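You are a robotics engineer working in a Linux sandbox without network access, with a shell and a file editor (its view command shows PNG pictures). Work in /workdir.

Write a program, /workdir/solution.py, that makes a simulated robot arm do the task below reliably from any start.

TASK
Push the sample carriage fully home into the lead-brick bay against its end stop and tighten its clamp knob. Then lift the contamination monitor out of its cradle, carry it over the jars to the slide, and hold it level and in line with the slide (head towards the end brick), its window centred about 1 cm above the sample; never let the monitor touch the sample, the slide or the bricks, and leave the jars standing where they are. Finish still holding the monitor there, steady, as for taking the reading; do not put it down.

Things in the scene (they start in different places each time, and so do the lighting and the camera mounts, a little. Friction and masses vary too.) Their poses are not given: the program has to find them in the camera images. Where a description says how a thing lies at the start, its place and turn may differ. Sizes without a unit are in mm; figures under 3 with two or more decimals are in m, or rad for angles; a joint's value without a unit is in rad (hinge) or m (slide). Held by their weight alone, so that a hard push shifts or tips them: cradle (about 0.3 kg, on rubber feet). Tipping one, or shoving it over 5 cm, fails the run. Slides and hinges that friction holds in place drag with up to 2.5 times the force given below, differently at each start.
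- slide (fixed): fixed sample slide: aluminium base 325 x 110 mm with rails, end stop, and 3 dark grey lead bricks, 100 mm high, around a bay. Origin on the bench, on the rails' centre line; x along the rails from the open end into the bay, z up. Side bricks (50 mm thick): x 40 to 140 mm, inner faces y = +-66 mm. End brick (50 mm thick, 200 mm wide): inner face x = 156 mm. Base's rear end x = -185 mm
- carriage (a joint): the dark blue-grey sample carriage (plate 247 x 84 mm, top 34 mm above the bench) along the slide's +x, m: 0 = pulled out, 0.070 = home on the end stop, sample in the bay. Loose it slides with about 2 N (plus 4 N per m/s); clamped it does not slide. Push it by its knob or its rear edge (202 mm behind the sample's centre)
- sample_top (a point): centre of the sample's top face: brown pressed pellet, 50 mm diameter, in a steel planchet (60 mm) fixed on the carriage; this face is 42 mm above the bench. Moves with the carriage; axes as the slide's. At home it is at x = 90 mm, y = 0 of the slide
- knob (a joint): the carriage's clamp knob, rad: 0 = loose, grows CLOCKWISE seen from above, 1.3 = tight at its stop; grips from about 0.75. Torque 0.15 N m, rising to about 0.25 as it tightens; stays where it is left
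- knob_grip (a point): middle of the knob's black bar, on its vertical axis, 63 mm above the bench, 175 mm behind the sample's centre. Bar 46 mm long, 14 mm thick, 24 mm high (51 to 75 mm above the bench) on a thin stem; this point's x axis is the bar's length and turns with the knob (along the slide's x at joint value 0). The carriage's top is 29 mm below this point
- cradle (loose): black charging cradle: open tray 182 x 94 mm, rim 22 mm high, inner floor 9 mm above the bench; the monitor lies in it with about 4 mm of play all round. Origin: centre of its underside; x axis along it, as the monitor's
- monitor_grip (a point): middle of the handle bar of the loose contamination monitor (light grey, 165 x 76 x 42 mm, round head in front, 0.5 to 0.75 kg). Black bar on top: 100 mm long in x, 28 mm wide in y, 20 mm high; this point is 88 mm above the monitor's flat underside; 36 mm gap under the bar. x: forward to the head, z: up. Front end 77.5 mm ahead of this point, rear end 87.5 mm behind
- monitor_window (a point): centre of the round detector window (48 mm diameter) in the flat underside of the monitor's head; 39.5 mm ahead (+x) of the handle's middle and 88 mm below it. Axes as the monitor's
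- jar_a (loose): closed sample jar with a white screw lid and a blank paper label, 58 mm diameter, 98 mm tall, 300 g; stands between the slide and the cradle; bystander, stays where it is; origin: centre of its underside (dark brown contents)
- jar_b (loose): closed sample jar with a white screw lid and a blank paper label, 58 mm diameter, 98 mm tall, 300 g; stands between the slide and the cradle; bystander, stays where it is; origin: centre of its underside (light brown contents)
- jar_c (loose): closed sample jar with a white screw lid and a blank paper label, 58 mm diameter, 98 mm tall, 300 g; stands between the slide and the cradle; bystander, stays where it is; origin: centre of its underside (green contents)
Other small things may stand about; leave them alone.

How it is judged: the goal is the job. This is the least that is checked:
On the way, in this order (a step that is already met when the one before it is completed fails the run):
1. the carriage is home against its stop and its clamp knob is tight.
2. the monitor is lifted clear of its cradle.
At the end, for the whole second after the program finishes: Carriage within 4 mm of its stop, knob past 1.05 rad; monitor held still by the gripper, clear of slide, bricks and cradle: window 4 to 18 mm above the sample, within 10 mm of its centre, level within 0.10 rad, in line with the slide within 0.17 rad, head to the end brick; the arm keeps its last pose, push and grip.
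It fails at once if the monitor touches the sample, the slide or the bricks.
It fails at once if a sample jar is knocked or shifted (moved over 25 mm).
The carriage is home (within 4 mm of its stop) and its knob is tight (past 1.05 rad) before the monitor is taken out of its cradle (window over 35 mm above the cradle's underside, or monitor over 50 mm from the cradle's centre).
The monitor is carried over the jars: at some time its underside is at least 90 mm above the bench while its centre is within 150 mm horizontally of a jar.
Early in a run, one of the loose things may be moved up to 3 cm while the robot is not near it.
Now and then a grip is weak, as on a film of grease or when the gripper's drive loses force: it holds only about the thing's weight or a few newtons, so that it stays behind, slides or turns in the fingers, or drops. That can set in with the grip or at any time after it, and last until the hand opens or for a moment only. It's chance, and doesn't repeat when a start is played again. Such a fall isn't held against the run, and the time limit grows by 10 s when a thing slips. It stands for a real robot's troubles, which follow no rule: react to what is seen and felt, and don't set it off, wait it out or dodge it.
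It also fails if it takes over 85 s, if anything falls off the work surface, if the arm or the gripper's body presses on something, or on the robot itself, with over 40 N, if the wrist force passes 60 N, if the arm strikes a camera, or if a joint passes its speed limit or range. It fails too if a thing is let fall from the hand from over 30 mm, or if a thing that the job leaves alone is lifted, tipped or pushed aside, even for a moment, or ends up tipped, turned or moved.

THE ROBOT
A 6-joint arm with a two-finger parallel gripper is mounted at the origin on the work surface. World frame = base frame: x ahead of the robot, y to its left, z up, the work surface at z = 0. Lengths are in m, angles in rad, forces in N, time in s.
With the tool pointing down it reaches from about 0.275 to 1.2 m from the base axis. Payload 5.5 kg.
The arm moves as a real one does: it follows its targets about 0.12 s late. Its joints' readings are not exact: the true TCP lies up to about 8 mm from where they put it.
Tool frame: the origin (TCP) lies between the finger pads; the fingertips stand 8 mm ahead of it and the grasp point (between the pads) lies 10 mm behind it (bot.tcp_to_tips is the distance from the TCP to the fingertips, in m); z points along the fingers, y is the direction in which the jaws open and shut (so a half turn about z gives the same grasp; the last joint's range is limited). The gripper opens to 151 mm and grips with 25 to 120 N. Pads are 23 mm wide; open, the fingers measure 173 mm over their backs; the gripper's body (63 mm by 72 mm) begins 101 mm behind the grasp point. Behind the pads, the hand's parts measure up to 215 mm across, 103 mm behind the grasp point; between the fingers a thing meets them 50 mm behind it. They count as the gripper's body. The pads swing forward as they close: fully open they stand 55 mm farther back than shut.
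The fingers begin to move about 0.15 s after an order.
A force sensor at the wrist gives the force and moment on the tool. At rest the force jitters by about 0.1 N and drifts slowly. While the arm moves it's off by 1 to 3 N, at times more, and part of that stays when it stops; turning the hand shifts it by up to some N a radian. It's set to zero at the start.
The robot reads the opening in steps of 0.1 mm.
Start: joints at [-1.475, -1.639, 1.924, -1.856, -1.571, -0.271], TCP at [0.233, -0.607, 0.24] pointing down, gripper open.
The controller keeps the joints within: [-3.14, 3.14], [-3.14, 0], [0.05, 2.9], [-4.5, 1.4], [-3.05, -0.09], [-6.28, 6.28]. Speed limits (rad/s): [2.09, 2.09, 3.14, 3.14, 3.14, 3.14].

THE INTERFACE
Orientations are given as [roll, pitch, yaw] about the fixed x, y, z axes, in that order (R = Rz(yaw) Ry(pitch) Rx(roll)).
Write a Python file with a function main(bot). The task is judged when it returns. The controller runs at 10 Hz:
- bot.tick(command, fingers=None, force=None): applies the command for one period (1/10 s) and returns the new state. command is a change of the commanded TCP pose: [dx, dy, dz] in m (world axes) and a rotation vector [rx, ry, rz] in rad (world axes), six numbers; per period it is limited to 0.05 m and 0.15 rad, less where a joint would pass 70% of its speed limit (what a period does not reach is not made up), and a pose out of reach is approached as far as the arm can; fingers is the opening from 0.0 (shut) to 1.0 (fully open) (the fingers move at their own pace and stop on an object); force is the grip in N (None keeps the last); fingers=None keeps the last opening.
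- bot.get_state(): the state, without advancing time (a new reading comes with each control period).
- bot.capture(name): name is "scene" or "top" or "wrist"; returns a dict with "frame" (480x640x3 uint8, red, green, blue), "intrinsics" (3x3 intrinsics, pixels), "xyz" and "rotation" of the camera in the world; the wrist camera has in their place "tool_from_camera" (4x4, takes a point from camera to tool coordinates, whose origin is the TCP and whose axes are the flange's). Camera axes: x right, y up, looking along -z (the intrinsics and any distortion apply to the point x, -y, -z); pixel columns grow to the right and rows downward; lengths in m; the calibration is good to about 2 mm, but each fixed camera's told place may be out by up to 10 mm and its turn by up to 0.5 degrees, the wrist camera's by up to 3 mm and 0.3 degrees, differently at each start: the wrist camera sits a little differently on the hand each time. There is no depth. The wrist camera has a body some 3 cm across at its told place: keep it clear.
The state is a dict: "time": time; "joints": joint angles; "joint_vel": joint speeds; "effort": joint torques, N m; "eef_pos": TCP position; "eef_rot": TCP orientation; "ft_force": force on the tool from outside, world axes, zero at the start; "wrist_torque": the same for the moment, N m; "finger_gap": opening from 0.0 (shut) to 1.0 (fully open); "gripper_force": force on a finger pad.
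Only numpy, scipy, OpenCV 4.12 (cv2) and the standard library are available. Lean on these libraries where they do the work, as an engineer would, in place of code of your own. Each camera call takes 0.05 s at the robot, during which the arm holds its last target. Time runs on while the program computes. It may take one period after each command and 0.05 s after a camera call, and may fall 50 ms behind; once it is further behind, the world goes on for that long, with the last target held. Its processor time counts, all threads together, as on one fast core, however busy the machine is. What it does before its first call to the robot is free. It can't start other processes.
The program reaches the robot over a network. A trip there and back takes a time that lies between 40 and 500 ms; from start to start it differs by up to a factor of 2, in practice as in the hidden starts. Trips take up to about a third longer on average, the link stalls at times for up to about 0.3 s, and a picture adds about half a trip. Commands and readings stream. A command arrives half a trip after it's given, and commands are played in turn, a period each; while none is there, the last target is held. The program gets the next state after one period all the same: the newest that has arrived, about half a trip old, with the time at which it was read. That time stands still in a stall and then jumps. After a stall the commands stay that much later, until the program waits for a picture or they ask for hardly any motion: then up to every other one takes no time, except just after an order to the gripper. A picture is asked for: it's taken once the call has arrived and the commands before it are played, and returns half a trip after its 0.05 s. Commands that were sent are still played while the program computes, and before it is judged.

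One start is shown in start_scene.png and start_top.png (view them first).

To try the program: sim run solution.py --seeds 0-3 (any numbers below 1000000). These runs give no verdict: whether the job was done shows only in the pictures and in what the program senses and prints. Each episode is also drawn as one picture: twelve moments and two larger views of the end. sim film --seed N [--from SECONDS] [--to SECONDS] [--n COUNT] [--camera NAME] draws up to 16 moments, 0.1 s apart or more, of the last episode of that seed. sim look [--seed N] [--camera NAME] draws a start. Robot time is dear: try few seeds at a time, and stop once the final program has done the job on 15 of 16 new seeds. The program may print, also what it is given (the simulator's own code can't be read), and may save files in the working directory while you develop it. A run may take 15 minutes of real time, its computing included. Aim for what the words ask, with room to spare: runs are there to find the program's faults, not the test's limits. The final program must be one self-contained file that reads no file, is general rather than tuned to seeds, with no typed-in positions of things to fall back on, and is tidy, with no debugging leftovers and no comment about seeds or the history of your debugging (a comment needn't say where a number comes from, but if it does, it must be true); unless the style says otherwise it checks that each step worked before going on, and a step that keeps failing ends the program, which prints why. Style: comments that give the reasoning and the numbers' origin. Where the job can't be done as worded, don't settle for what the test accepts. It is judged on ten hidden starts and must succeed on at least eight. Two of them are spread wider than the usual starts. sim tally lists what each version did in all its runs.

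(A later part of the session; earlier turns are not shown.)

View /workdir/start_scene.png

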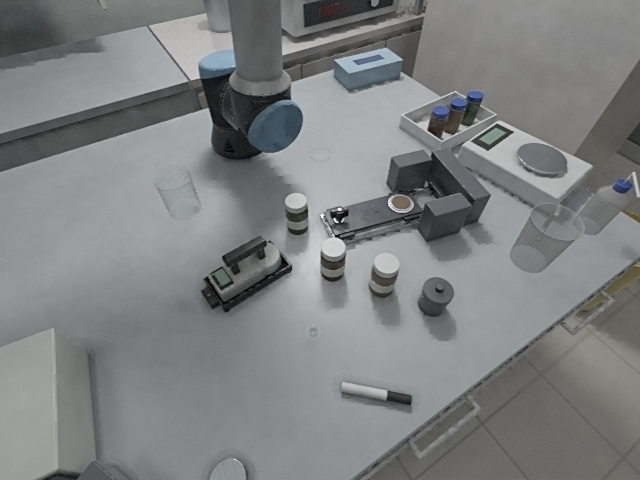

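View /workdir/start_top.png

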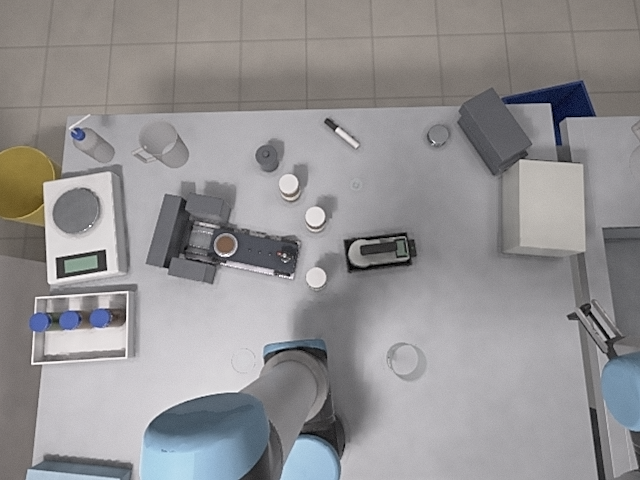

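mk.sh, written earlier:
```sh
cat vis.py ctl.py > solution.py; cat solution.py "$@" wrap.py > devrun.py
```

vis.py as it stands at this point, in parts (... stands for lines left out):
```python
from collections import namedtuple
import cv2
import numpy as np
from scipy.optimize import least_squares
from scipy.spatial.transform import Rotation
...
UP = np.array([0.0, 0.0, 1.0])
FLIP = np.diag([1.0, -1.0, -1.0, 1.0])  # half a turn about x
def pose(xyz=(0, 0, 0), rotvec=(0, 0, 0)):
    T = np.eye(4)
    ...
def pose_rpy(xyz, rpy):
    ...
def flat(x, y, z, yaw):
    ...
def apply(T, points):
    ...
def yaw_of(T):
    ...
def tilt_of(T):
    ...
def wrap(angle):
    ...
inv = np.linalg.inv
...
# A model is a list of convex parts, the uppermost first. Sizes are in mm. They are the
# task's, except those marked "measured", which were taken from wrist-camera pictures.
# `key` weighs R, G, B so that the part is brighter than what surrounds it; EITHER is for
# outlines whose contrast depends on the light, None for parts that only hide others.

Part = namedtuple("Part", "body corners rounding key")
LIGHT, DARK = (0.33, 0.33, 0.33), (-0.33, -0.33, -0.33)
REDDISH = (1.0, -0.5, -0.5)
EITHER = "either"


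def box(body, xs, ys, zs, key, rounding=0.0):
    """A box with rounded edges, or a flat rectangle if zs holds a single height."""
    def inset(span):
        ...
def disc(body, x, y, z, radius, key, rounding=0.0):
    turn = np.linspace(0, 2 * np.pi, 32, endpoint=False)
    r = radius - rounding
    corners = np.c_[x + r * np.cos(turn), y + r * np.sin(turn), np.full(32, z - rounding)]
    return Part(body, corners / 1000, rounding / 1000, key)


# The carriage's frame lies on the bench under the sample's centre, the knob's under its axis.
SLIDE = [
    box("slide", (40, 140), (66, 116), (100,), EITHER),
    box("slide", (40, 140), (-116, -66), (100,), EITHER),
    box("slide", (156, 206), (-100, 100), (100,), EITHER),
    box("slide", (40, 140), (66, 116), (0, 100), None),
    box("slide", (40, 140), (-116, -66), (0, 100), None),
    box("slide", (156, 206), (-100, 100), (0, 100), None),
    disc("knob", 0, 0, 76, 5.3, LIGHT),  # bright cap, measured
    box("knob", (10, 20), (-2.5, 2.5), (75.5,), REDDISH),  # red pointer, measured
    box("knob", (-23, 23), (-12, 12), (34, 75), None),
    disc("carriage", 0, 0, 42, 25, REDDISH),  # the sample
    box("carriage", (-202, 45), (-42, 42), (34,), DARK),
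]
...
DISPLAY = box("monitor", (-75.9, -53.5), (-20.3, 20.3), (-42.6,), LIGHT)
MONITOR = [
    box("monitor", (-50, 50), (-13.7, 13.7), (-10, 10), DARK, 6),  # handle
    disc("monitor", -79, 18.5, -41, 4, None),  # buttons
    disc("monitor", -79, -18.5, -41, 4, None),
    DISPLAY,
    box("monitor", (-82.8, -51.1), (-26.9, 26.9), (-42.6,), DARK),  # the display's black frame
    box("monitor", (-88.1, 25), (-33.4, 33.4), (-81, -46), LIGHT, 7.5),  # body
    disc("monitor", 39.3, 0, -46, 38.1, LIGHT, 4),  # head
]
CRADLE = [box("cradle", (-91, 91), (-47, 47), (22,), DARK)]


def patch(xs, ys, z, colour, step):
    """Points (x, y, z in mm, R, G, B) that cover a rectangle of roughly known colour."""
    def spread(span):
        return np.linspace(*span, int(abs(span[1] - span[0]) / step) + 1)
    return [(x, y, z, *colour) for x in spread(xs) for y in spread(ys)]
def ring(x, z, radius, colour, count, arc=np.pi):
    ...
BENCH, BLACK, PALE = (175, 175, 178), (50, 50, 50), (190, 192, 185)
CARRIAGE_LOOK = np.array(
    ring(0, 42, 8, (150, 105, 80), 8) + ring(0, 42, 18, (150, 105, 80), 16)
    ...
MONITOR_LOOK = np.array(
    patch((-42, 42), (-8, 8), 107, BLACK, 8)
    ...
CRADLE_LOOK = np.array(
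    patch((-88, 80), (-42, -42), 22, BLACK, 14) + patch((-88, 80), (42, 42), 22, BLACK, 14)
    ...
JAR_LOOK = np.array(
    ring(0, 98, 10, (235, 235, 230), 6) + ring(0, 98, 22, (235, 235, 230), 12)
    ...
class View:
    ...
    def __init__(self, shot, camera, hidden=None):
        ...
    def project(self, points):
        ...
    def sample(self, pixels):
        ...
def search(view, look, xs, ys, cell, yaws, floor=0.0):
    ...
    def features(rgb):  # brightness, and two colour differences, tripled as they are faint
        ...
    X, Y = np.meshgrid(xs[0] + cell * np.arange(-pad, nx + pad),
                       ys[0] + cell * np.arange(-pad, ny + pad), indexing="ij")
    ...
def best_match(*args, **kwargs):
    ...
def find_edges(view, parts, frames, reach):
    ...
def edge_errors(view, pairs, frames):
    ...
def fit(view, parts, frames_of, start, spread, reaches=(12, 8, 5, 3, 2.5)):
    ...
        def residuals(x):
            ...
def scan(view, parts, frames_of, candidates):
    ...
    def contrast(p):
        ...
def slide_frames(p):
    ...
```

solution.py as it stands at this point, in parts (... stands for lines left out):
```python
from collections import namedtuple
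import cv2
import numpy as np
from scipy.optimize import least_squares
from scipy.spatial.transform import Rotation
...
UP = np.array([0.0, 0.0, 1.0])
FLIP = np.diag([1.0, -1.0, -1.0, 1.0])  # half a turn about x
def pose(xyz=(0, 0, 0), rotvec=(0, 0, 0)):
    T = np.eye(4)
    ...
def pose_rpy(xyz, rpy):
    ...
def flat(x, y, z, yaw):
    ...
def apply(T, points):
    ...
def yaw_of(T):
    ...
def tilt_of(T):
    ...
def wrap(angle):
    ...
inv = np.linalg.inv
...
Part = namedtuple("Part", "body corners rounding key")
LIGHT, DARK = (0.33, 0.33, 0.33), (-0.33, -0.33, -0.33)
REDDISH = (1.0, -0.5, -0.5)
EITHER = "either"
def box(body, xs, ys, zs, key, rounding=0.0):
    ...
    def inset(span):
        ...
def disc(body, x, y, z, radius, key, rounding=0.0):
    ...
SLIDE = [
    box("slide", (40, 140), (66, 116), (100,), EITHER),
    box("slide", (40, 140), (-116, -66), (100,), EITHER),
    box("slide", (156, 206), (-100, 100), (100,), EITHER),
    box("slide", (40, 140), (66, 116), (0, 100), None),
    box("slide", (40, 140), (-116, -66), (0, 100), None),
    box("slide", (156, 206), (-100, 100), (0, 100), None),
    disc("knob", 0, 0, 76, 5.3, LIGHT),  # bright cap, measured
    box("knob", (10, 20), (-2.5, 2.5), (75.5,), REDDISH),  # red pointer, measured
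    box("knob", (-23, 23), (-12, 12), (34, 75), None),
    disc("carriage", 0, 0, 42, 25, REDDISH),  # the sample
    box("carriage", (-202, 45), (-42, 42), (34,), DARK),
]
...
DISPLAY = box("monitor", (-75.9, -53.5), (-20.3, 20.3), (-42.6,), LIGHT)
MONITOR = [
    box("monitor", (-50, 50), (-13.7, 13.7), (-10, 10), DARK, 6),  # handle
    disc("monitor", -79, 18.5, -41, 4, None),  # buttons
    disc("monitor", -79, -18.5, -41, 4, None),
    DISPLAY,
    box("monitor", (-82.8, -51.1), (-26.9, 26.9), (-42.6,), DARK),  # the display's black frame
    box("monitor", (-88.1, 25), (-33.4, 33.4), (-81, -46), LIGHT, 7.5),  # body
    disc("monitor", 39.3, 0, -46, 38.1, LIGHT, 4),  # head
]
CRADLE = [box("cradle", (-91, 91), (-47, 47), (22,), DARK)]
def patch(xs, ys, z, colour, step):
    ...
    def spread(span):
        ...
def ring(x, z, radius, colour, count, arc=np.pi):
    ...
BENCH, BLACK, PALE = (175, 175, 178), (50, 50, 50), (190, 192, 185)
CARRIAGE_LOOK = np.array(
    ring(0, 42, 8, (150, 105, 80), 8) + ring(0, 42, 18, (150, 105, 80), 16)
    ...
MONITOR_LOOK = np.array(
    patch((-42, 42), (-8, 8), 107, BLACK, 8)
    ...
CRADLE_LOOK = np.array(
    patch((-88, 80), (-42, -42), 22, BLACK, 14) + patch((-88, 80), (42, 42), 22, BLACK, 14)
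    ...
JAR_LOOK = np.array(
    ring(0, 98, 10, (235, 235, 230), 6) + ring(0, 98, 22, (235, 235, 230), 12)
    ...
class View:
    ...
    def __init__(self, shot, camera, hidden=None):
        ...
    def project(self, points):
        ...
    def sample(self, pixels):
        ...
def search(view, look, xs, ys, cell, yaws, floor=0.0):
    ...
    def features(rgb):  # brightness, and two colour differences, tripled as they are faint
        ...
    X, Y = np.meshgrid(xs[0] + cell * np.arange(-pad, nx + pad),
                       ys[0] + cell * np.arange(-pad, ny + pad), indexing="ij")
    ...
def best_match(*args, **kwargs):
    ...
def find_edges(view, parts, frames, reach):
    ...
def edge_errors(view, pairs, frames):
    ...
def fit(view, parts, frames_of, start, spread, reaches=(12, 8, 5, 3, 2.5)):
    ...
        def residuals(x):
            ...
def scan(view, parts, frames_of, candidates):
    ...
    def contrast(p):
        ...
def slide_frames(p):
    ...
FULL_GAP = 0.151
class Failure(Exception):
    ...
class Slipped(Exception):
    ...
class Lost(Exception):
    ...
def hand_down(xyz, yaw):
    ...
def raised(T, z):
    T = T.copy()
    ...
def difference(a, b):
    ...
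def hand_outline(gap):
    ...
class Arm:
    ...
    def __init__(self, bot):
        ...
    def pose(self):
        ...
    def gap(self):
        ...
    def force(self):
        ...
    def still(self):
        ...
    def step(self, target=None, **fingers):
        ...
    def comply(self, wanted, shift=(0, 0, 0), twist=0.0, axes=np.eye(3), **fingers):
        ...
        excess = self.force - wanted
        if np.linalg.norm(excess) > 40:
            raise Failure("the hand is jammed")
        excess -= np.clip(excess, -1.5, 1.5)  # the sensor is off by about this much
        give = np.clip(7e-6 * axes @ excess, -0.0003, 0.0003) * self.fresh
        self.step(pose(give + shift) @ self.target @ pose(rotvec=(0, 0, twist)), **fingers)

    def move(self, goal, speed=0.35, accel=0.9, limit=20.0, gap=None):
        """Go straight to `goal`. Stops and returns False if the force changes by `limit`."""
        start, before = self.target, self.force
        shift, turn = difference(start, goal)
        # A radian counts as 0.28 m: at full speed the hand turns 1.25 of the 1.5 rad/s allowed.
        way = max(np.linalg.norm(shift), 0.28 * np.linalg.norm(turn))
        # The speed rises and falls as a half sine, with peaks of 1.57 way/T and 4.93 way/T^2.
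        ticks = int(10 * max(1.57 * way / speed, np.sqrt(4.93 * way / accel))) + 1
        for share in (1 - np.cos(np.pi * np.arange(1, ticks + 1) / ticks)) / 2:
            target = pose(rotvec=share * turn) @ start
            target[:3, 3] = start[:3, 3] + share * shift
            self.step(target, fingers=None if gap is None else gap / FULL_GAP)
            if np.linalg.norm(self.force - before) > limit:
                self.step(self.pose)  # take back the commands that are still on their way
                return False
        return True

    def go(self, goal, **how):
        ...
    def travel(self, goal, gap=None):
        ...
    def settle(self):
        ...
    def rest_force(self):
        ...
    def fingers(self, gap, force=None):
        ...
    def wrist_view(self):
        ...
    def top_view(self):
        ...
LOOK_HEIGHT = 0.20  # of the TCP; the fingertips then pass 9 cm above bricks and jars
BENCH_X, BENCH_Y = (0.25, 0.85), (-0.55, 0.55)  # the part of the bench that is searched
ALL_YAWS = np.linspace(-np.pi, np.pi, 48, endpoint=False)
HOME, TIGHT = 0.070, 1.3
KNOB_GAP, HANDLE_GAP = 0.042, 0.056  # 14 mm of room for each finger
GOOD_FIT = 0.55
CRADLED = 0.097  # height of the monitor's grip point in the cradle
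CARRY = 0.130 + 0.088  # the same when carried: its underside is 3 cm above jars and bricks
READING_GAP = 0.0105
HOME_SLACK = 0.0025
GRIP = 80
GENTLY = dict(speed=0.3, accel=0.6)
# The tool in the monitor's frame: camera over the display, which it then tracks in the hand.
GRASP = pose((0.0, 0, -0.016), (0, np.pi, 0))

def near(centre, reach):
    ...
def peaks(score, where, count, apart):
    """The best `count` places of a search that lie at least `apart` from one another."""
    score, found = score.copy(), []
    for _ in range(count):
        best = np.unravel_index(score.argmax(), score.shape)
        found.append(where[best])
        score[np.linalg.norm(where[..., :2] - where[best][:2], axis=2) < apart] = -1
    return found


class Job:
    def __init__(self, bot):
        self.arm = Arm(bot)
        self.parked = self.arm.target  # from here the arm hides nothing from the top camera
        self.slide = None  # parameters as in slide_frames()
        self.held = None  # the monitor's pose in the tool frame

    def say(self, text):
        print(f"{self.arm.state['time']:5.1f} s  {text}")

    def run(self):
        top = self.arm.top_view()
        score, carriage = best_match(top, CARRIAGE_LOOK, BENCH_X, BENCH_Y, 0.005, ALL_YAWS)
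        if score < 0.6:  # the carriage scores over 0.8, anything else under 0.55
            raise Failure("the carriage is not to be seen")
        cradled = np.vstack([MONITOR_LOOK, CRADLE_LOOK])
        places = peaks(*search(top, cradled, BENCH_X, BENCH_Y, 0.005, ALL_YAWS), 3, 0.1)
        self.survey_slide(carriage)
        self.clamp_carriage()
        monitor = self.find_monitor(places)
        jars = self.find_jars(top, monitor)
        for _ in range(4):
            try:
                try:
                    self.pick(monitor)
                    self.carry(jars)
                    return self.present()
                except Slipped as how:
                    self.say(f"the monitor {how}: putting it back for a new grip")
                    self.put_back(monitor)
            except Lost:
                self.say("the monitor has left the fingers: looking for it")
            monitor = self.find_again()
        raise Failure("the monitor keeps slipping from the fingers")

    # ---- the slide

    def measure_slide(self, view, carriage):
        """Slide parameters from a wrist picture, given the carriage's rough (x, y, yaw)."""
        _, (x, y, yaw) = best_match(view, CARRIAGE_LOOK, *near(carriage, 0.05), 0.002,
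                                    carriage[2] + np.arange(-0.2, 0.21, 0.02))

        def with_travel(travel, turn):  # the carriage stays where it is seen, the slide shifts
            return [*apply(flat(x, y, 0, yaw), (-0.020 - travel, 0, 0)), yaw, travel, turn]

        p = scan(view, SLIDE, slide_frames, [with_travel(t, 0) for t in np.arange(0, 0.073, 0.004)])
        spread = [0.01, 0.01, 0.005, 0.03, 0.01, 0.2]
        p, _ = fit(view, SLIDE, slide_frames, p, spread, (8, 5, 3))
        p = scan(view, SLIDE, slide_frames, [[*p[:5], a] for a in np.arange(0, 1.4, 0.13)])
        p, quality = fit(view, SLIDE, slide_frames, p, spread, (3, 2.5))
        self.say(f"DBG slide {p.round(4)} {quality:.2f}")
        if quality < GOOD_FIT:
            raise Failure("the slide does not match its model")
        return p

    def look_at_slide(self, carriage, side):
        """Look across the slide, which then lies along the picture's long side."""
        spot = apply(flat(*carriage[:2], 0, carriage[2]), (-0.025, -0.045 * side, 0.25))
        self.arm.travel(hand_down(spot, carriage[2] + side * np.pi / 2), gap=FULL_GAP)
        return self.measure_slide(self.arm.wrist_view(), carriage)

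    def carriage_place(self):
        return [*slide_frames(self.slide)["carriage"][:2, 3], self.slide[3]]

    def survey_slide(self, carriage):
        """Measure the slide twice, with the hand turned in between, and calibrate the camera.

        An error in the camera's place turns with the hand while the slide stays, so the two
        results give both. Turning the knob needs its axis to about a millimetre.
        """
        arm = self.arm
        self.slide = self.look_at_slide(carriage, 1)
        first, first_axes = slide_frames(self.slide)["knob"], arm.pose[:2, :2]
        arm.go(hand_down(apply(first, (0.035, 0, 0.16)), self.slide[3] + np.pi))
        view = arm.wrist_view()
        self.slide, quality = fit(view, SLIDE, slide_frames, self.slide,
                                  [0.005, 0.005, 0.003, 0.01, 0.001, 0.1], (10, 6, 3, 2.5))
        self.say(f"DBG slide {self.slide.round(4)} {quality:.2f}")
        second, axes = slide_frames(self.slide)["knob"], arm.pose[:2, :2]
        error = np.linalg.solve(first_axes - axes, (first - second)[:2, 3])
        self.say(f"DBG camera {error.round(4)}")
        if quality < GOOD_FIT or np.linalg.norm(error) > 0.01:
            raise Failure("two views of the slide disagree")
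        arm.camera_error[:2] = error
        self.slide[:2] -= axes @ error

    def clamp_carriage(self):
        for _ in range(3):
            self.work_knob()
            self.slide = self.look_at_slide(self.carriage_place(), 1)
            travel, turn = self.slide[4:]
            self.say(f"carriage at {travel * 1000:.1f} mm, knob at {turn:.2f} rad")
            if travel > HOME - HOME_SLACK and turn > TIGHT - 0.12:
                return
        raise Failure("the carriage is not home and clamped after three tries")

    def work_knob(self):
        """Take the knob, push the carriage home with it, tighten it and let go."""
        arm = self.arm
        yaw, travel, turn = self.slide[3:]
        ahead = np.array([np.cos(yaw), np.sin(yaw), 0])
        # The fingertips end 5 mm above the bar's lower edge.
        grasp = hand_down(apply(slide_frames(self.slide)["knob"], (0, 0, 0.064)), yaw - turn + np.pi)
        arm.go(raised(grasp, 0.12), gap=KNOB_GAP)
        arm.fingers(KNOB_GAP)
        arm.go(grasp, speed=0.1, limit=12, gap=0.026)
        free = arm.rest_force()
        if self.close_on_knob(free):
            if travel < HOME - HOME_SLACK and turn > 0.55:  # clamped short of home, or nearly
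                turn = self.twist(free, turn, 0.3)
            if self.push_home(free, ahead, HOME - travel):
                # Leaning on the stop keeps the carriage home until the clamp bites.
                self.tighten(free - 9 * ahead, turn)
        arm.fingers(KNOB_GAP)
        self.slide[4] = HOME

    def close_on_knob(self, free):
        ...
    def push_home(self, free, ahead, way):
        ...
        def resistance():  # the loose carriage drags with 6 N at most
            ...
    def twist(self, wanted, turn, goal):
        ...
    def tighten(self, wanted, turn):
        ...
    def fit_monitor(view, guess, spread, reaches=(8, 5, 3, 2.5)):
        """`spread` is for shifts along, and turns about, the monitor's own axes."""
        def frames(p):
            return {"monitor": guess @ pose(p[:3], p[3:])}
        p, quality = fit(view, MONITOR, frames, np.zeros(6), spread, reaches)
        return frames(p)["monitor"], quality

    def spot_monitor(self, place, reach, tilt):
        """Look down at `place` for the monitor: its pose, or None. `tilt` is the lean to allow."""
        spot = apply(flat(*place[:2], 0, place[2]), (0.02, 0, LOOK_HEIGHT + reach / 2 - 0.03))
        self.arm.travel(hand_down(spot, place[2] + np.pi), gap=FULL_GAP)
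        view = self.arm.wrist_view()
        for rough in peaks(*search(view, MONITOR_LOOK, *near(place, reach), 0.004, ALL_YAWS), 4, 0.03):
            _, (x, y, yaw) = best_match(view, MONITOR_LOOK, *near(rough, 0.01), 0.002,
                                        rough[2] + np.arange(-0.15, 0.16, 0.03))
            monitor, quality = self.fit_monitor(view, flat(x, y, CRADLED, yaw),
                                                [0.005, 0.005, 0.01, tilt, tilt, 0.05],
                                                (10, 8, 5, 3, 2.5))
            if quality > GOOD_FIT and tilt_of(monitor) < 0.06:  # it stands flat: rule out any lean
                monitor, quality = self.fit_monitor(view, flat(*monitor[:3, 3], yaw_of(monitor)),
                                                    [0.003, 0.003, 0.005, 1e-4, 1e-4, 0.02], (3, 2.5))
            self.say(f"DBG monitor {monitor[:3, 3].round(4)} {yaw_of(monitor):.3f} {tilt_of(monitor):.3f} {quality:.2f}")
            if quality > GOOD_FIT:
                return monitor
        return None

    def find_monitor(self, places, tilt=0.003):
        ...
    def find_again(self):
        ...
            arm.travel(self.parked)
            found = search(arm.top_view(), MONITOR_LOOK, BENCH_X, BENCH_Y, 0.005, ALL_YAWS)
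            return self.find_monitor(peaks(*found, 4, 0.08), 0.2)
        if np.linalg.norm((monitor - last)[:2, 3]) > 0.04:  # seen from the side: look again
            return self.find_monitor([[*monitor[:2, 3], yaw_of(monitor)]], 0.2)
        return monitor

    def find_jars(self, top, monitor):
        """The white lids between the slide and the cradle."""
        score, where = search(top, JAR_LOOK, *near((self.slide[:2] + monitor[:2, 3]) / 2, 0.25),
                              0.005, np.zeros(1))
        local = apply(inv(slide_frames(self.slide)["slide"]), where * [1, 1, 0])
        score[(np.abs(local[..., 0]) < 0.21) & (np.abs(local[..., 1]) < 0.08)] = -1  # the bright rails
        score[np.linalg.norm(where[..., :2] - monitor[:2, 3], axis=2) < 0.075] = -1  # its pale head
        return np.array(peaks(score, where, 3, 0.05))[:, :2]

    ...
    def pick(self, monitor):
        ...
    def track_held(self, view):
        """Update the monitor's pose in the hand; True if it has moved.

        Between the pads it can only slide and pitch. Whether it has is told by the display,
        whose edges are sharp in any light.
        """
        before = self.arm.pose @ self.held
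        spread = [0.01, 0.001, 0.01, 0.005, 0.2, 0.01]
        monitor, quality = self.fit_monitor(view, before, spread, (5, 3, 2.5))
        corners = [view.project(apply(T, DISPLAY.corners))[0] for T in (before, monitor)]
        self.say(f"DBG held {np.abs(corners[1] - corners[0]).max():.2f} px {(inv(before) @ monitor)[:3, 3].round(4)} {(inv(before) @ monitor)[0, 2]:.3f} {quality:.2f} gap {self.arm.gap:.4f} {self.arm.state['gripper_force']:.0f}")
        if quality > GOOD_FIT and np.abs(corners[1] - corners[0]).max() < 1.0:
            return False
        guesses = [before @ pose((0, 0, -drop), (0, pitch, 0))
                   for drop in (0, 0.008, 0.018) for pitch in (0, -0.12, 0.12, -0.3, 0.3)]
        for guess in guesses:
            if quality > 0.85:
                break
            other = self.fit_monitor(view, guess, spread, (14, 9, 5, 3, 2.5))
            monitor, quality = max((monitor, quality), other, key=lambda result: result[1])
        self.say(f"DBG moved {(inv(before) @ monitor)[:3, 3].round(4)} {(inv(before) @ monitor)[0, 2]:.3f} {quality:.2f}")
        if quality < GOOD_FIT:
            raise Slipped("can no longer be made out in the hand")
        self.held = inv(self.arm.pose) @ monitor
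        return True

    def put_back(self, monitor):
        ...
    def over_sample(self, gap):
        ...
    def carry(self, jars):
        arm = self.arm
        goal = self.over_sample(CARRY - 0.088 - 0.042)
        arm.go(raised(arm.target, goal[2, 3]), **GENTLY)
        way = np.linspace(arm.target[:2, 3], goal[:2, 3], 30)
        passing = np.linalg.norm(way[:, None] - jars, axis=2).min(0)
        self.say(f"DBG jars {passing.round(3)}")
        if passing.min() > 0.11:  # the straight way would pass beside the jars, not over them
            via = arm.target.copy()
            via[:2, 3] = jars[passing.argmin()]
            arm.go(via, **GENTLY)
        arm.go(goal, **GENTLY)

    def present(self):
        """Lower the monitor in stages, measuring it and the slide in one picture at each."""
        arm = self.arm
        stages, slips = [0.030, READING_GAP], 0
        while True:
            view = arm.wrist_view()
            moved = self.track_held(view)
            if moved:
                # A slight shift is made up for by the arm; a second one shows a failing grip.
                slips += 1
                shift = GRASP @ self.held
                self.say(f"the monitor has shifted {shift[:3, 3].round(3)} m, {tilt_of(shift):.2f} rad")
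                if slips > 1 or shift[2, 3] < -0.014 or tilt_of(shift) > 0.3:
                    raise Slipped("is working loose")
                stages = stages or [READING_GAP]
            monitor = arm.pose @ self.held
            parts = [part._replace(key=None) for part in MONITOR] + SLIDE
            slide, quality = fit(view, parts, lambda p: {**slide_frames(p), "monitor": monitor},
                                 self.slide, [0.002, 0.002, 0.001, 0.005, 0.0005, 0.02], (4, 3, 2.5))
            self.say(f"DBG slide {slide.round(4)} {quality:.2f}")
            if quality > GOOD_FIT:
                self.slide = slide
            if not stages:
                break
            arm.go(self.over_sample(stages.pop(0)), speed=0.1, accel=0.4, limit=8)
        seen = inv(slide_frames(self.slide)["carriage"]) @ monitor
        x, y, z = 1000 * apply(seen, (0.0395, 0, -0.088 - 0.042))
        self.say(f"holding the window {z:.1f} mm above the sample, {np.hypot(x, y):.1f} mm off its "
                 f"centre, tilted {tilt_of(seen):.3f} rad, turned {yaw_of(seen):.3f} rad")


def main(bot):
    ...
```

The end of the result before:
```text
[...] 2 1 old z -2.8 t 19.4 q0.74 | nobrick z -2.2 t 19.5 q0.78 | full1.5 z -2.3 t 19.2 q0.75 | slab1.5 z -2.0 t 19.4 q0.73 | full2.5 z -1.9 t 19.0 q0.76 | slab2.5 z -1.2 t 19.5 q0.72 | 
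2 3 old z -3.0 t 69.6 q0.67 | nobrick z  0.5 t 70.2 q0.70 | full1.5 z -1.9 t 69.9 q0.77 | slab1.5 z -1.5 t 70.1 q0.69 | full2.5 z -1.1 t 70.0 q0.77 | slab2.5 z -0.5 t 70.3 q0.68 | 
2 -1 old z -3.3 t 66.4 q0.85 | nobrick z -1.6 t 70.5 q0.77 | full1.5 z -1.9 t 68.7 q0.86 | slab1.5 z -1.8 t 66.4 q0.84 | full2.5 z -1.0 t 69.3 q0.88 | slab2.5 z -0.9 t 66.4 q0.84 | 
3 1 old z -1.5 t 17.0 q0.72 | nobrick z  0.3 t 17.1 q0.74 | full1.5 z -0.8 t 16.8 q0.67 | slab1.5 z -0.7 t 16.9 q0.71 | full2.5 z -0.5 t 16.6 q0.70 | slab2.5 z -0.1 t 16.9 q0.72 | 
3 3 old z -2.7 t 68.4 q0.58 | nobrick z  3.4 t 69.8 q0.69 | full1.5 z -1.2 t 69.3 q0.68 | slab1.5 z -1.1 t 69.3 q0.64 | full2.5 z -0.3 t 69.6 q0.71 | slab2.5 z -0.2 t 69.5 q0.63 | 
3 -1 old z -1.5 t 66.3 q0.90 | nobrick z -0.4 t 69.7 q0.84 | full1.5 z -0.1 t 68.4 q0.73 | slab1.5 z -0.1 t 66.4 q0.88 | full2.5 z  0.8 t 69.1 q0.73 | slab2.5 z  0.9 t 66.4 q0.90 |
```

```bash
cd /workdir; python3 - <<'E'
s=open('vis.py').read()
a=s.index('    box("slide", (40, 140), (66, 116), (100,)'); b=s.index('    disc("knob", 0, 0, 76')
s=s[:a]+'''    box("slide", (40, 140), (66, 116), (0, 100), EITHER, 2.5),  # bricks; rounding measured
    box("slide", (40, 140), (-116, -66), (0, 100), EITHER, 2.5),
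    box("slide", (156, 206), (-100, 100), (0, 100), EITHER, 2.5),
'''+s[b:]
s=s.replace("REDDISH = (1.0, -0.5, -0.5)","REDDISH = (1.0, 0.0, -1.0)").replace('CRADLE = [box("cradle", (-91, 91), (-47, 47), (22,), DARK)]\n','')
open('vis.py','w').write(s)

s=open('ctl.py').read()
def rep(a,b):
    global s
    assert s.count(a)==1,a
    s=s.replace(a,b)
rep('''    def move(self, goal, speed=0.35, accel=0.9, limit=20.0, gap=None):
        """Go straight to `goal`. Stops and returns False if the force changes by `limit`."""
        start, before = self.target, self.force
''','''    def move(self, goal, speed=0.35, accel=0.9, limit=20.0, gap=None, give=np.inf):
        """Go straight to `goal`, setting the fingers to `gap` on the way.

        Stops and returns False if the force changes by `limit` or the opening by `give`.
        """
        start, before, opening = self.target, self.force, self.gap
''')
rep("before) > limit:\n","before) > limit or abs(self.gap - opening) > give:\n")
a=s.index("        for _ in range(4):\n            try:"); b=s.index("    # ---- the slide")
s=s[:a]+'''        for _ in range(4):
            if not self.in_bay(monitor):
                stand = monitor
            lifted = False
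            try:
                try:
                    self.pick(monitor)
                    lifted = True
                    self.carry(jars)
                    jars = None  # they have been crossed
                    return self.present()
                except Slipped as how:
                    self.say(f"the monitor {how}: putting it back for a new grip")
                    self.put_back(stand if lifted else monitor)
            except Lost:
                self.say("the monitor has left the fingers: looking for it")
            monitor = self.find_again()
        raise Failure("the monitor keeps slipping from the fingers")

'''+s[b:]
rep('''        if quality < GOOD_FIT:
            raise Failure("the slide does not match its model")
        return p
''','''        return p, quality
''')
rep('''    def look_at_slide(self, carriage, side):
        """Look across the slide, which then lies along the picture's long side."""
        spot = apply(flat(*carriage[:2], 0, carriage[2]), (-0.025, -0.045 * side, 0.25))
        self.arm.travel(hand_down(spot, carriage[2] + side * np.pi / 2), gap=FULL_GAP)
        return self.measure_slide(self.arm.wrist_view(), carriage)
''','''    def look_at_slide(self, carriage):
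        """Look across the slide, which then lies along the picture's long side.

        Should glare or shadow spoil the picture, the view from the other side is tried.
        """
        for side in (1, -1):
            spot = apply(flat(*carriage[:2], 0, carriage[2]), (-0.025, -0.045 * side, 0.25))
            self.arm.travel(hand_down(spot, carriage[2] + side * np.pi / 2), gap=FULL_GAP)
            slide, quality = self.measure_slide(self.arm.wrist_view(), carriage)
            if quality > GOOD_FIT:
                return slide
        raise Failure("the slide does not match its model")

    def in_bay(self, monitor):
        x, y, _ = apply(inv(slide_frames(self.slide)["slide"]), monitor[:3, 3])
        return abs(x) < 0.21 and abs(y) < 0.09
''')
rep("self.look_at_slide(carriage, 1)","self.look_at_slide(carriage)")
rep("self.look_at_slide(self.carriage_place(), 1)","self.look_at_slide(self.carriage_place())")
rep('''        self.slide, quality = fit(view, SLIDE, slide_frames, self.slide,
                                  [0.005, 0.005, 0.003, 0.01, 0.001, 0.1], (10, 6, 3, 2.5))
        self.say(f"DBG slide {self.slide.round(4)} {quality:.2f}")
        second, axes = slide_frames(self.slide)["knob"], arm.pose[:2, :2]
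''','''        slide, quality = fit(view, SLIDE, slide_frames, self.slide,
                             [0.005, 0.005, 0.002, 0.01, 0.001, 0.1], (14, 10, 6, 3, 2.5))
        self.say(f"DBG slide {slide.round(4)} {quality:.2f}")
        second, axes = slide_frames(slide)["knob"], arm.pose[:2, :2]
''')
rep('''        if quality < GOOD_FIT or np.linalg.norm(error) > 0.01:
            raise Failure("two views of the slide disagree")
        arm.camera_error[:2] = error
        self.slide[:2] -= axes @ error
''','''        if quality > GOOD_FIT and np.linalg.norm(error) < 0.01:
            arm.camera_error[:2] = error
            self.slide = slide
            self.slide[:2] -= axes @ error
        else:
            self.say("the second view is of no use: the hand will centre itself by force alone")
''')
rep('''        arm.go(raised(grasp, 0.12), gap=KNOB_GAP)
''','''        # The open hand stays above the bricks and the jars until it has narrowed.
        arm.go(raised(grasp, 0.125), gap=KNOB_GAP)
''')
rep("        self.slide[4] = HOME\n","")
rep("        return [*slide_frames(self.slide)[\"carriage\"][:2, 3], self.slide[3]]","        \"\"\"The middle of the carriage's travel, from which the search covers all of it.\"\"\"\n        return [*slide_frames([*self.slide[:4], HOME / 2, 0])[\"carriage\"][:2, 3], self.slide[3]]")
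rep("(-0.025, -0.045 * side, 0.25)","(-0.015, -0.045 * side, 0.25)")
a=s.index("    def spot_monitor"); b=s.index("    def find_jars")
s=s[:a]+'''    def spot_monitor(self, place, reach, fallen):
        """Look for the monitor within `reach` of `place`: its pose, or None.

        One that has `fallen` may lean, and may lie on the carriage, 33 mm higher than cradled.
        """
        spot = apply(flat(*place[:2], 0, place[2]), (0.02, 0, LOOK_HEIGHT + reach / 2 - 0.03))
        self.arm.travel(hand_down(spot, place[2] + np.pi), gap=FULL_GAP)
        view = self.arm.wrist_view()
        lean = 0.2 if fallen else 0.003
        results = []
        for floor in (0, 0.033) if fallen else (0,):
            found = search(view, MONITOR_LOOK, *near(place, reach), 0.004, ALL_YAWS, floor)
            for rough in peaks(*found, 3, 0.03):
                _, (x, y, yaw) = best_match(view, MONITOR_LOOK, *near(rough, 0.01), 0.002,
                                            rough[2] + np.arange(-0.15, 0.16, 0.03), floor)
                results.append(self.fit_monitor(view, flat(x, y, CRADLED + floor, yaw),
                                                [0.005, 0.005, 0.01, lean, lean, 0.05],
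                                                (10, 8, 5, 3, 2.5)))
        monitor, quality = max(results, key=lambda result: result[1])
        self.say(f"DBG monitor {monitor[:3, 3].round(4)} {yaw_of(monitor):.3f} {tilt_of(monitor):.3f} {[round(float(r[1]), 2) for r in results]}")
        if quality < GOOD_FIT:
            return None
        if tilt_of(monitor) < 0.05:  # it stands flat, which is a surer measure than the picture's
            monitor, _ = self.fit_monitor(view, flat(*monitor[:3, 3], yaw_of(monitor)),
                                          [0.003, 0.003, 0.005, 1e-4, 1e-4, 0.02], (3, 2.5))
        return monitor

    def find_monitor(self, places, fallen=False):
        """The monitor is measured just before it is taken, as its cradle may have been moved."""
        for place in places:
            monitor = self.spot_monitor(place, 0.06, fallen)
            if monitor is not None:
                return monitor
        raise Failure("the monitor is not to be seen standing upright")

    def find_again(self):
        """After a slip or a fall: look under the hand first, then over the whole bench."""
        arm = self.arm
        last = arm.pose @ inv(GRASP)
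        arm.fingers(HANDLE_GAP)
        monitor = self.spot_monitor([*last[:2, 3], yaw_of(last)], 0.14, fallen=True)
        if monitor is None:
            arm.travel(self.parked)
            found = search(arm.top_view(), MONITOR_LOOK, BENCH_X, BENCH_Y, 0.005, ALL_YAWS)
            return self.find_monitor(peaks(*found, 4, 0.08), fallen=True)
        if np.linalg.norm((monitor - last)[:2, 3]) > 0.04:  # seen from the side: look again
            return self.find_monitor([[*monitor[:2, 3], yaw_of(monitor)]], fallen=True)
        return monitor

'''+s[b:]
a=s.index("        corners = [view.project(apply(T, DISPLAY"); b=s.index("        guesses = [before")
s=s[:a]+'''        was, now = (apply(T, DISPLAY.corners) for T in (before, monitor))
        pixels = np.abs(view.project(now)[0] - view.project(was)[0]).max()
        self.say(f"DBG held {pixels:.2f} px {(now - was).mean(0).round(4)} {(inv(before) @ monitor)[0, 2]:.3f} {quality:.2f} gap {self.arm.gap:.4f} {self.arm.state['gripper_force']:.0f}")
        # A firmly held monitor repeats to 0.3 px and, along the line of sight, to 0.6 mm.
        if quality > GOOD_FIT and pixels < 0.8 and np.linalg.norm((now - was).mean(0)) < 0.0015:
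            return False
'''+s[b:]
a=s.index("        way = np.linspace(arm.target"); b=s.index("        seen = inv(slide_frames")
s=s[:a]+'''        if jars is not None:
            way = np.linspace(arm.target[:2, 3], goal[:2, 3], 30)
            passing = np.linalg.norm(way[:, None] - jars, axis=2).min(0)
            self.say(f"DBG jars {passing.round(3)}")
            if passing.min() > 0.11:  # the straight way would pass beside the jars, not over them
                via = arm.target.copy()
                via[:2, 3] = jars[passing.argmin()]
                arm.go(via, **GENTLY)
        arm.go(goal, **GENTLY)

    def present(self):
        """Lower the monitor in stages, measuring it and the slide in one picture at each."""
        arm = self.arm
        stages, slips = [0.035, READING_GAP], 0
        for _ in range(8):
            view = arm.wrist_view()
            if self.track_held(view):
                # One slight shift is made up for by the arm. A second one shows a failing grip,
                # and 16 mm lower the handle's middle is only 8 mm from the fingertips.
                slips += 1
                shift = GRASP @ self.held
                self.say(f"the monitor has slid {-1000 * shift[2, 3]:.0f} mm in the fingers "
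                         f"and turned {tilt_of(shift):.2f} rad")
                if slips > 1 or shift[2, 3] < -0.016 or tilt_of(shift) > 0.3:
                    raise Slipped("is working loose")
                stages = stages or [READING_GAP]
            monitor = arm.pose @ self.held
            parts = [part._replace(key=None) for part in MONITOR] + SLIDE
            slide, quality = fit(view, parts, lambda p: {**slide_frames(p), "monitor": monitor},
                                 self.slide, [0.002, 0.002, 0.001, 0.005, 0.0005, 0.02], (4, 3, 2.5))
            self.say(f"DBG slide {slide.round(4)} {quality:.2f}")
            if quality > GOOD_FIT:
                self.slide = slide
            if not stages:
                break
            # A slide of a few millimetres shows at once as a change of the opening.
            if arm.move(self.over_sample(stages[0]), speed=0.1, accel=0.4, limit=10, give=0.00035):
                stages.pop(0)
            else:
                arm.go(pose(0.015 * UP) @ arm.target, **GENTLY)
        else:
            raise Failure("the monitor cannot be brought down over the sample")
'''+s[b:]
rep("CARRY = 0.130 + 0.088  # the same when carried: its underside is 3 cm above jars and bricks","CARRY = 0.145 + 0.088  # the same when carried: it clears jars and bricks even after a slip")
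rep("READING_GAP = 0.0105","READING_GAP = 0.011")
open('ctl.py','w').write(s)
E
cat > inj.py <<'E'

import os
MODE=open('/workdir/mode').read().split()
_present=Job.present; _carry=Job.carry; _done=[]
def present(self):
    if 'back' in MODE and 'b' not in _done:
        _done.append('b'); self.arm.settle(); raise Slipped('INJECTED')
    if 'bay' in MODE and 'y' not in _done:
        _done.append('y'); self.arm.go(self.over_sample(.025)); self.arm.settle(); drop(self.arm)
    _present(self)
    if 'touch' in MODE:
        a=self.arm; f=a.rest_force(); z=a.pose[2,3]
        for i in range(60):
            a.step(pose(-.0003*UP)@a.target)
            print(f'{(z-a.pose[2,3])*1e3:.1f}:{(a.force-f)[2]:.1f}',end=' ',flush=True)
            if (a.force-f)[2]>3: break
def drop(a):
    for i in range(3): a.step(fingers=.25)
    for i in range(20): a.step(fingers=0)
def carry(self,jars):
    d=[m for m in MODE if m.startswith('drop')]
    if d and 'd' not in _done:
        _done.append('d'); a=self.arm; n=[0]; st=a.step; k=int(d[0][4:])
        def step(t=None,**kw):
            n[0]+=1
            if k<=n[0]<k+2: kw['fingers']=.25
            if n[0]==k+2: kw['fingers']=0
            st(t,**kw)
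        a.step=step
    _carry(self,jars)
Job.present=present; Job.carry=carry
E
sh mk.sh inj.py; echo back touch > mode; sim run devrun.py --seeds 4;  echo drop18 touch > mode; sim run devrun.py --seeds 5
```

```text
seed 4: ran (56.38 s, 1.24 s of it while the program computed)
  peaks (forces smoothed over 0.04 s; joint_speed as a share of its limit): {'wrist_N': 26.69, 'joint_speed': 0.51}
  printed:
    log 4
      5.0 s  DBG slide [ 0.6167  0.1586 -0.0038  1.3571  0.023   0.1301] 0.76
      7.7 s  DBG slide [ 0.6158  0.1605 -0.0039  1.3555  0.0222  0.2339] 0.77
      7.7 s  DBG camera [-0.0011  0.0003]
     19.1 s  DBG tight 1.346 torque 0.51 0.75 F [-2.4  0.5  2.2]
     21.7 s  DBG slide [ 0.6155  0.1586 -0.004   1.3569  0.0696  1.3216] 0.74
     21.7 s  carriage at 69.6 mm, knob at 1.32 rad
     24.4 s  DBG monitor [ 0.6447 -0.1922  0.0942] 1.331 0.000 [0.97, 0.21, 0.12]
     27.5 s  DBG ref [-0.     -0.0004  0.    ] 0.95 z 0.0946 gap 0.0259 F [-6.1  2.6 10.2]
     28.6 s  DBG held 0.28 px [ 0.0001 -0.0001  0.0002] 0.001 0.97 gap 0.0257 81
     28.6 s  monitor lifted, weight 5.6 N
     29.6 s  DBG jars [0.199 0.258 0.049]
     31.9 s  the monitor INJECTED: putting it back for a new grip
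     35.7 s  DBG held 0.26 px [ 0.0001 -0.0001  0.0001] 0.002 0.97 gap 0.0257 81
     41.0 s  DBG monitor [ 0.645  -0.1924  0.0939] 1.334 0.002 [0.97, 0.24, 0.09, 0.27, 0.97, 0.12]
     44.4 s  DBG ref [-0.0001 -0.0004  0.0003] 0.98 z 0.0947 gap 0.0259 F [-6.   2.5 10.4]
     45.3 s  DBG held 0.24 px [ 0.0001 -0.0001  0.0001] 0.000 0.97 gap 0.0257 80
     45.3 s  monitor lifted, weight 5.6 N
     48.9 s  DBG held 0.35 px [ 0.0001  0.     -0.0005] 0.003 0.99 gap 0.0257 81
     48.9 s  DBG slide [ 0.6167  0.1586 -0.0037  1.3554  0.0693  1.2963] 0.90
     50.3 s  DBG held 0.41 px [ 0.0002 -0.     -0.0006] 0.001 0.91 gap 0.0257 81
     50.3 s  DBG slide [ 0.6166  0.1586 -0.0034  1.3551  0.0689  1.2766] 0.82
     51.3 s  DBG held 0.38 px [ 0.0001 -0.     -0.0007] 0.001 0.98 gap 0.0257 81
     51.3 s  DBG slide [ 0.6166  0.1585 -0.0033  1.3557  0.0689  1.2636] 0.83
     51.3 s  holding the window 10.4 mm above the sample, 0.5 mm off its centre, tilted 0.001 rad, turned -0.001 rad
    0.0:0.1 0.1:0.1 0.4:0.2 0.7:0.2 1.0:0.1 1.3:-0.1 1.6:-0.0 1.9:-0.0 2.2:0.1 2.5:-0.0 2.8:-0.0 3.1:0.0 3.4:0.0 3.7:0.0 4.0:0.2 4.3:0.0 4.6:0.1 4.9:0.0 5.2:0.4 5.5:0.3 5.8:0.0 6.0:0.1 6.4:0.1 6.7:0.3 6.9:-0.0 7.3:0.2 7.5:-0.0 7.9:0.1 8.1:-0.0 8.4:0.1 8.8:0.4 9.1:0.3 9.4:1.5 9.5:3.9 
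seed 4 drawn, picture: /workdir/pics/film_9_4.png
1 run
seed 5: ran (48.15 s, 1.18 s of it while the program computed)
  peaks (forces smoothed over 0.04 s; joint_speed as a share of its limit): {'wrist_N': 20.79, 'joint_speed': 0.55}
  printed:
    log 5
      3.6 s  DBG slide [ 0.5637 -0.3182 -0.0027  1.4536  0.0286  0.238 ] 0.78
      6.3 s  DBG slide [ 0.564  -0.3191 -0.0035  1.4539  0.0277  0.2281] 0.70
      6.3 s  DBG camera [0.0011 0.0006]
     16.1 s  DBG tight 1.370 torque 0.49 0.74 F [-3.2  1.2  3.3]
     19.2 s  DBG slide [ 0.5647 -0.319  -0.0026  1.4533  0.0697  1.32  ] 0.77
     19.2 s  carriage at 69.7 mm, knob at 1.32 rad
     22.6 s  DBG monitor [0.5537 0.2916 0.0948] 0.877 0.000 [0.98, 0.27, 0.1]
     25.7 s  DBG ref [-0.0006  0.      0.0003] 0.96 z 0.0955 gap 0.0259 F [-4.8 -0.1  9.8]
     26.8 s  DBG held 0.06 px [ 0.     -0.      0.0001] 0.000 0.96 gap 0.0257 81
     26.8 s  monitor lifted, weight 6.4 N
     27.8 s  DBG jars [0.088 0.002 0.068]
     29.2 s  the monitor has left the fingers: looking for it
     31.2 s  DBG monitor [0.5809 0.1155 0.0844] 1.393 0.007 [0.93, 0.08, 0.1, 0.21, 0.92, 0.06]
     34.9 s  DBG ref [-0.0001  0.      0.001 ] 0.94 z 0.0859 gap 0.0259 F [-1.1  0.5  5.5]
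     36.0 s  DBG held 0.11 px [-0.0001  0.      0.0001] 0.000 0.91 gap 0.0257 81
     36.0 s  monitor lifted, weight 6.9 N
     37.1 s  DBG jars [0.104 0.013 0.051]
     40.0 s  DBG held 0.20 px [-0.0001  0.     -0.0002] 0.000 0.91 gap 0.0257 81
     40.0 s  DBG slide [ 0.5649 -0.32   -0.0024  1.4537  0.0698  1.3055] 0.82
     41.6 s  DBG held 0.18 px [-0.0001  0.     -0.0003] 0.000 0.92 gap 0.0257 81
     41.6 s  DBG slide [ 0.5649 -0.3196 -0.0023  1.453   0.0694  1.3018] 0.88
     42.8 s  DBG held 0.23 px [-0.0001  0.0001 -0.0004] -0.001 0.96 gap 0.0257 81
     42.8 s  DBG slide [ 0.5648 -0.3196 -0.0022  1.4531  0.0694  1.2975] 0.92
     42.8 s  holding the window 10.3 mm above the sample, 0.7 mm off its centre, tilted 0.001 rad, turned -0.000 rad
    -0.1:0.1 0.1:0.0 0.3:0.1 0.6:-0.1 0.9:-0.1 1.1:-0.1 1.5:-0.1 1.8:0.1 2.1:-0.1 2.4:0.1 2.7:0.0 2.9:0.2 3.2:-0.2 3.5:-0.1 3.9:0.3 4.2:-0.1 4.4:0.1 4.8:0.0 5.0:-0.2 5.3:0.2 5.7:0.1 6.0:0.2 6.2:-0.4 6.5:-0.1 6.9:0.0 7.1:0.3 7.4:0.2 7.7:-0.0 8.1:0.0 8.4:-0.1 8.6:0.1 8.9:0.0 9.2:0.1 9.6:0.2 9.9:1.2 9.9:4.2 
seed 5 drawn, picture: /workdir/pics/film_10_5.png
1 run
```

```bash
cd /workdir; sed -i 's/^READING_GAP = 0.011/READING_GAP = 0.012/' ctl.py; sh mk.sh inj.py; f(){ grep -v "DBG slide\|DBG camera"; }; echo bay > mode; sim run devrun.py --seeds 6 | f;  echo drop14 > mode; sim run devrun.py --seeds 7 | f; echo drop21 > mode; sim run devrun.py --seeds 8 | f
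```

```text
seed 6: ran (83.37 s, 2.38 s of it while the program computed)
  peaks (forces smoothed over 0.04 s; joint_speed as a share of its limit): {'wrist_N': 18.78, 'joint_speed': 0.56}
  printed:
    log 6
     19.2 s  DBG tight 1.358 torque 0.48 0.79 F [-3.3  0.3  2.5]
     22.2 s  carriage at 69.6 mm, knob at 1.32 rad
     24.9 s  DBG monitor [ 0.5075 -0.2067  0.0993] 1.381 0.002 [0.98, 0.1, 0.14]
     28.0 s  DBG ref [-0.0001 -0.0003  0.    ] 0.97 z 0.0993 gap 0.0276 F [-1.4 -0.2  1.1]
     29.1 s  DBG held 5.71 px [ 0.     -0.0002 -0.0197] -0.000 0.96 gap 0.0274 12
     29.1 s  DBG moved [-0.0002 -0.0001 -0.0197] -0.000 0.96
     29.1 s  the monitor did not come up with the hand: putting it back for a new grip
     33.8 s  DBG monitor [ 0.5081 -0.2069  0.099 ] 1.382 0.006 [0.98, 0.09, 0.15, 0.19, 0.98, 0.01]
     37.4 s  DBG ref [-0.0003 -0.0003  0.0003] 0.97 z 0.0993 gap 0.0275 F [-1.6 -0.2  1.5]
     38.5 s  DBG held 5.65 px [ 0.     -0.0002 -0.0196] 0.003 0.98 gap 0.0271 16
     38.5 s  DBG moved [-0.0001 -0.0001 -0.0197] 0.003 0.98
     38.5 s  the monitor did not come up with the hand: putting it back for a new grip
     42.9 s  DBG monitor [ 0.5087 -0.2072  0.099 ] 1.383 0.002 [0.98, 0.06, 0.13, 0.18, 0.98, 0.0]
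     46.7 s  DBG ref [-0.0002 -0.0002 -0.0002] 0.97 z 0.0993 gap 0.0255 F [-5.5  2.6 11.4]
     47.8 s  DBG held 0.17 px [ 0.     -0.0001  0.0002] 0.005 0.94 gap 0.0253 81
     47.8 s  monitor lifted, weight 5.8 N
     48.8 s  DBG jars [0.077 0.15  0.101]
     56.3 s  DBG held 5.20 px [ 0.002   0.0001 -0.0113] 0.016 0.35 gap 0.0214 83
     56.3 s  DBG moved [-0.0096 -0.0003 -0.0273] -0.064 0.96
     56.3 s  the monitor has slid 28 mm in the fingers and turned 0.08 rad
     56.3 s  the monitor is working loose: putting it back for a new grip
     62.5 s  DBG held 0.31 px [-0.0001  0.0002  0.0004] -0.004 0.99 gap 0.0212 83
     68.2 s  DBG monitor [ 0.509  -0.2076  0.0993] 1.395 0.003 [0.99, 0.09, 0.22, 0.13, 0.99, 0.14]
     73.1 s  DBG ref [ 0.0004 -0.0001 -0.001 ] 0.97 z 0.0994 gap 0.0253 F [-5.6  3.  11.5]
     75.5 s  DBG held 0.17 px [ 0.0001  0.     -0.0003] 0.001 0.96 gap 0.0252 81
     75.5 s  monitor lifted, weight 6.2 N
     79.3 s  DBG held 0.23 px [ 0.0001  0.     -0.0007] 0.001 0.95 gap 0.0252 81
     80.9 s  DBG held 0.39 px [ 0.0001  0.0001 -0.0009] 0.001 0.91 gap 0.0252 81
     82.0 s  DBG held 0.31 px [ 0.0001  0.0001 -0.001 ] -0.000 0.97 gap 0.0252 81
     82.0 s  holding the window 11.7 mm above the sample, 0.3 mm off its centre, tilted 0.001 rad, turned -0.000 rad
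seed 6 drawn, picture: /workdir/pics/film_11_6.png
1 run
seed 7: ran (45.1 s, 1.26 s of it while the program computed)
  peaks (forces smoothed over 0.04 s; joint_speed as a share of its limit): {'wrist_N': 18.91, 'joint_speed': 0.56}
  printed:
    log 7
     17.3 s  DBG tight 1.370 torque 0.48 0.72 F [-2.8  2.7  2.9]
     20.2 s  carriage at 69.5 mm, knob at 1.33 rad
     23.7 s  DBG monitor [0.4359 0.304  0.0975] 2.012 0.001 [0.97, 0.16, 0.16]
     26.8 s  DBG ref [-0.0005 -0.0005  0.    ] 0.98 z 0.0979 gap 0.0256 F [-5.2 -1.9 11. ]
     27.7 s  DBG held 0.15 px [ 0.0001  0.     -0.0001] -0.000 0.98 gap 0.0255 81
     27.7 s  monitor lifted, weight 5.3 N
     28.7 s  DBG jars [0.012 0.107 0.083]
     29.6 s  the monitor has left the fingers: looking for it
     31.2 s  DBG monitor [0.4411 0.2813 0.105 ] 1.926 0.098 [0.93, 0.21, 0.14, 0.17, 0.25, 0.62]
     32.6 s  DBG monitor [0.4421 0.2795 0.1054] 1.928 0.040 [0.91, 0.36, 0.08, 0.91, 0.1, 0.08]
     35.7 s  DBG ref [-0.0003 -0.0006  0.0003] 0.78 z 0.1087 gap 0.0252 F [-3.2 -0.6  9.4]
     36.8 s  DBG held 0.12 px [-0.      0.0001 -0.0004] -0.008 0.77 gap 0.0251 81
     36.8 s  monitor lifted, weight 5.3 N
     37.8 s  DBG jars [0.012 0.107 0.084]
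     41.0 s  DBG held 0.35 px [-0.0001  0.     -0.    ] -0.044 0.76 gap 0.0251 81
     42.5 s  DBG held 0.33 px [-0.0001 -0.0001  0.0007] -0.047 0.73 gap 0.0251 81
     43.7 s  DBG held 0.34 px [-0.      0.0002 -0.0007] -0.037 0.78 gap 0.0251 81
     43.7 s  holding the window 11.5 mm above the sample, 0.8 mm off its centre, tilted 0.001 rad, turned -0.000 rad
seed 7 drawn, picture: /workdir/pics/film_12_7.png
1 run
seed 8: ran (50.74 s, 1.43 s of it while the program computed)
  peaks (forces smoothed over 0.04 s; joint_speed as a share of its limit): {'wrist_N': 19.01, 'joint_speed': 0.47}
  printed:
    log 8
     23.6 s  DBG tight 1.358 torque 0.51 0.73 F [-1.5 -2.5  3. ]
     26.5 s  carriage at 70.0 mm, knob at 1.33 rad
     30.1 s  DBG monitor [ 0.5462 -0.337   0.0974] 1.295 0.004 [0.95, 0.13, 0.37]
     33.1 s  DBG ref [ 0.0002 -0.0009  0.0002] 0.97 z 0.0980 gap 0.0256 F [-6.2  4.3 12.4]
     34.1 s  DBG held 0.14 px [-0.     -0.0001  0.    ] 0.000 0.97 gap 0.0255 81
     34.1 s  monitor lifted, weight 5.1 N
     35.1 s  DBG jars [0.027 0.118 0.077]
     36.7 s  the monitor has left the fingers: looking for it
     38.2 s  DBG monitor [ 0.5199 -0.1368  0.0864] 1.434 0.017 [0.95, 0.14, 0.11, 0.95, 0.04, 0.03]
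     41.8 s  DBG ref [ 0.0002 -0.0009  0.0006] 0.91 z 0.0880 gap 0.0256 F [-1.5  1.   6.3]
     42.8 s  DBG held 0.18 px [-0.0001 -0.0001  0.0001] 0.003 0.87 gap 0.0256 81
     42.8 s  monitor lifted, weight 5.1 N
     43.9 s  DBG jars [0.038 0.128 0.067]
     46.8 s  DBG held 0.26 px [-0.     -0.0001  0.0002] 0.005 0.92 gap 0.0256 81
     48.3 s  DBG held 0.24 px [-0.     -0.0001  0.0001] 0.005 0.88 gap 0.0256 81
     49.4 s  DBG held 0.23 px [-0.0001 -0.0001  0.    ] 0.005 0.95 gap 0.0256 81
     49.4 s  holding the window 11.4 mm above the sample, 0.6 mm off its centre, tilted 0.001 rad, turned -0.001 rad
seed 8 drawn, picture: /workdir/pics/film_13_8.png
1 run
```

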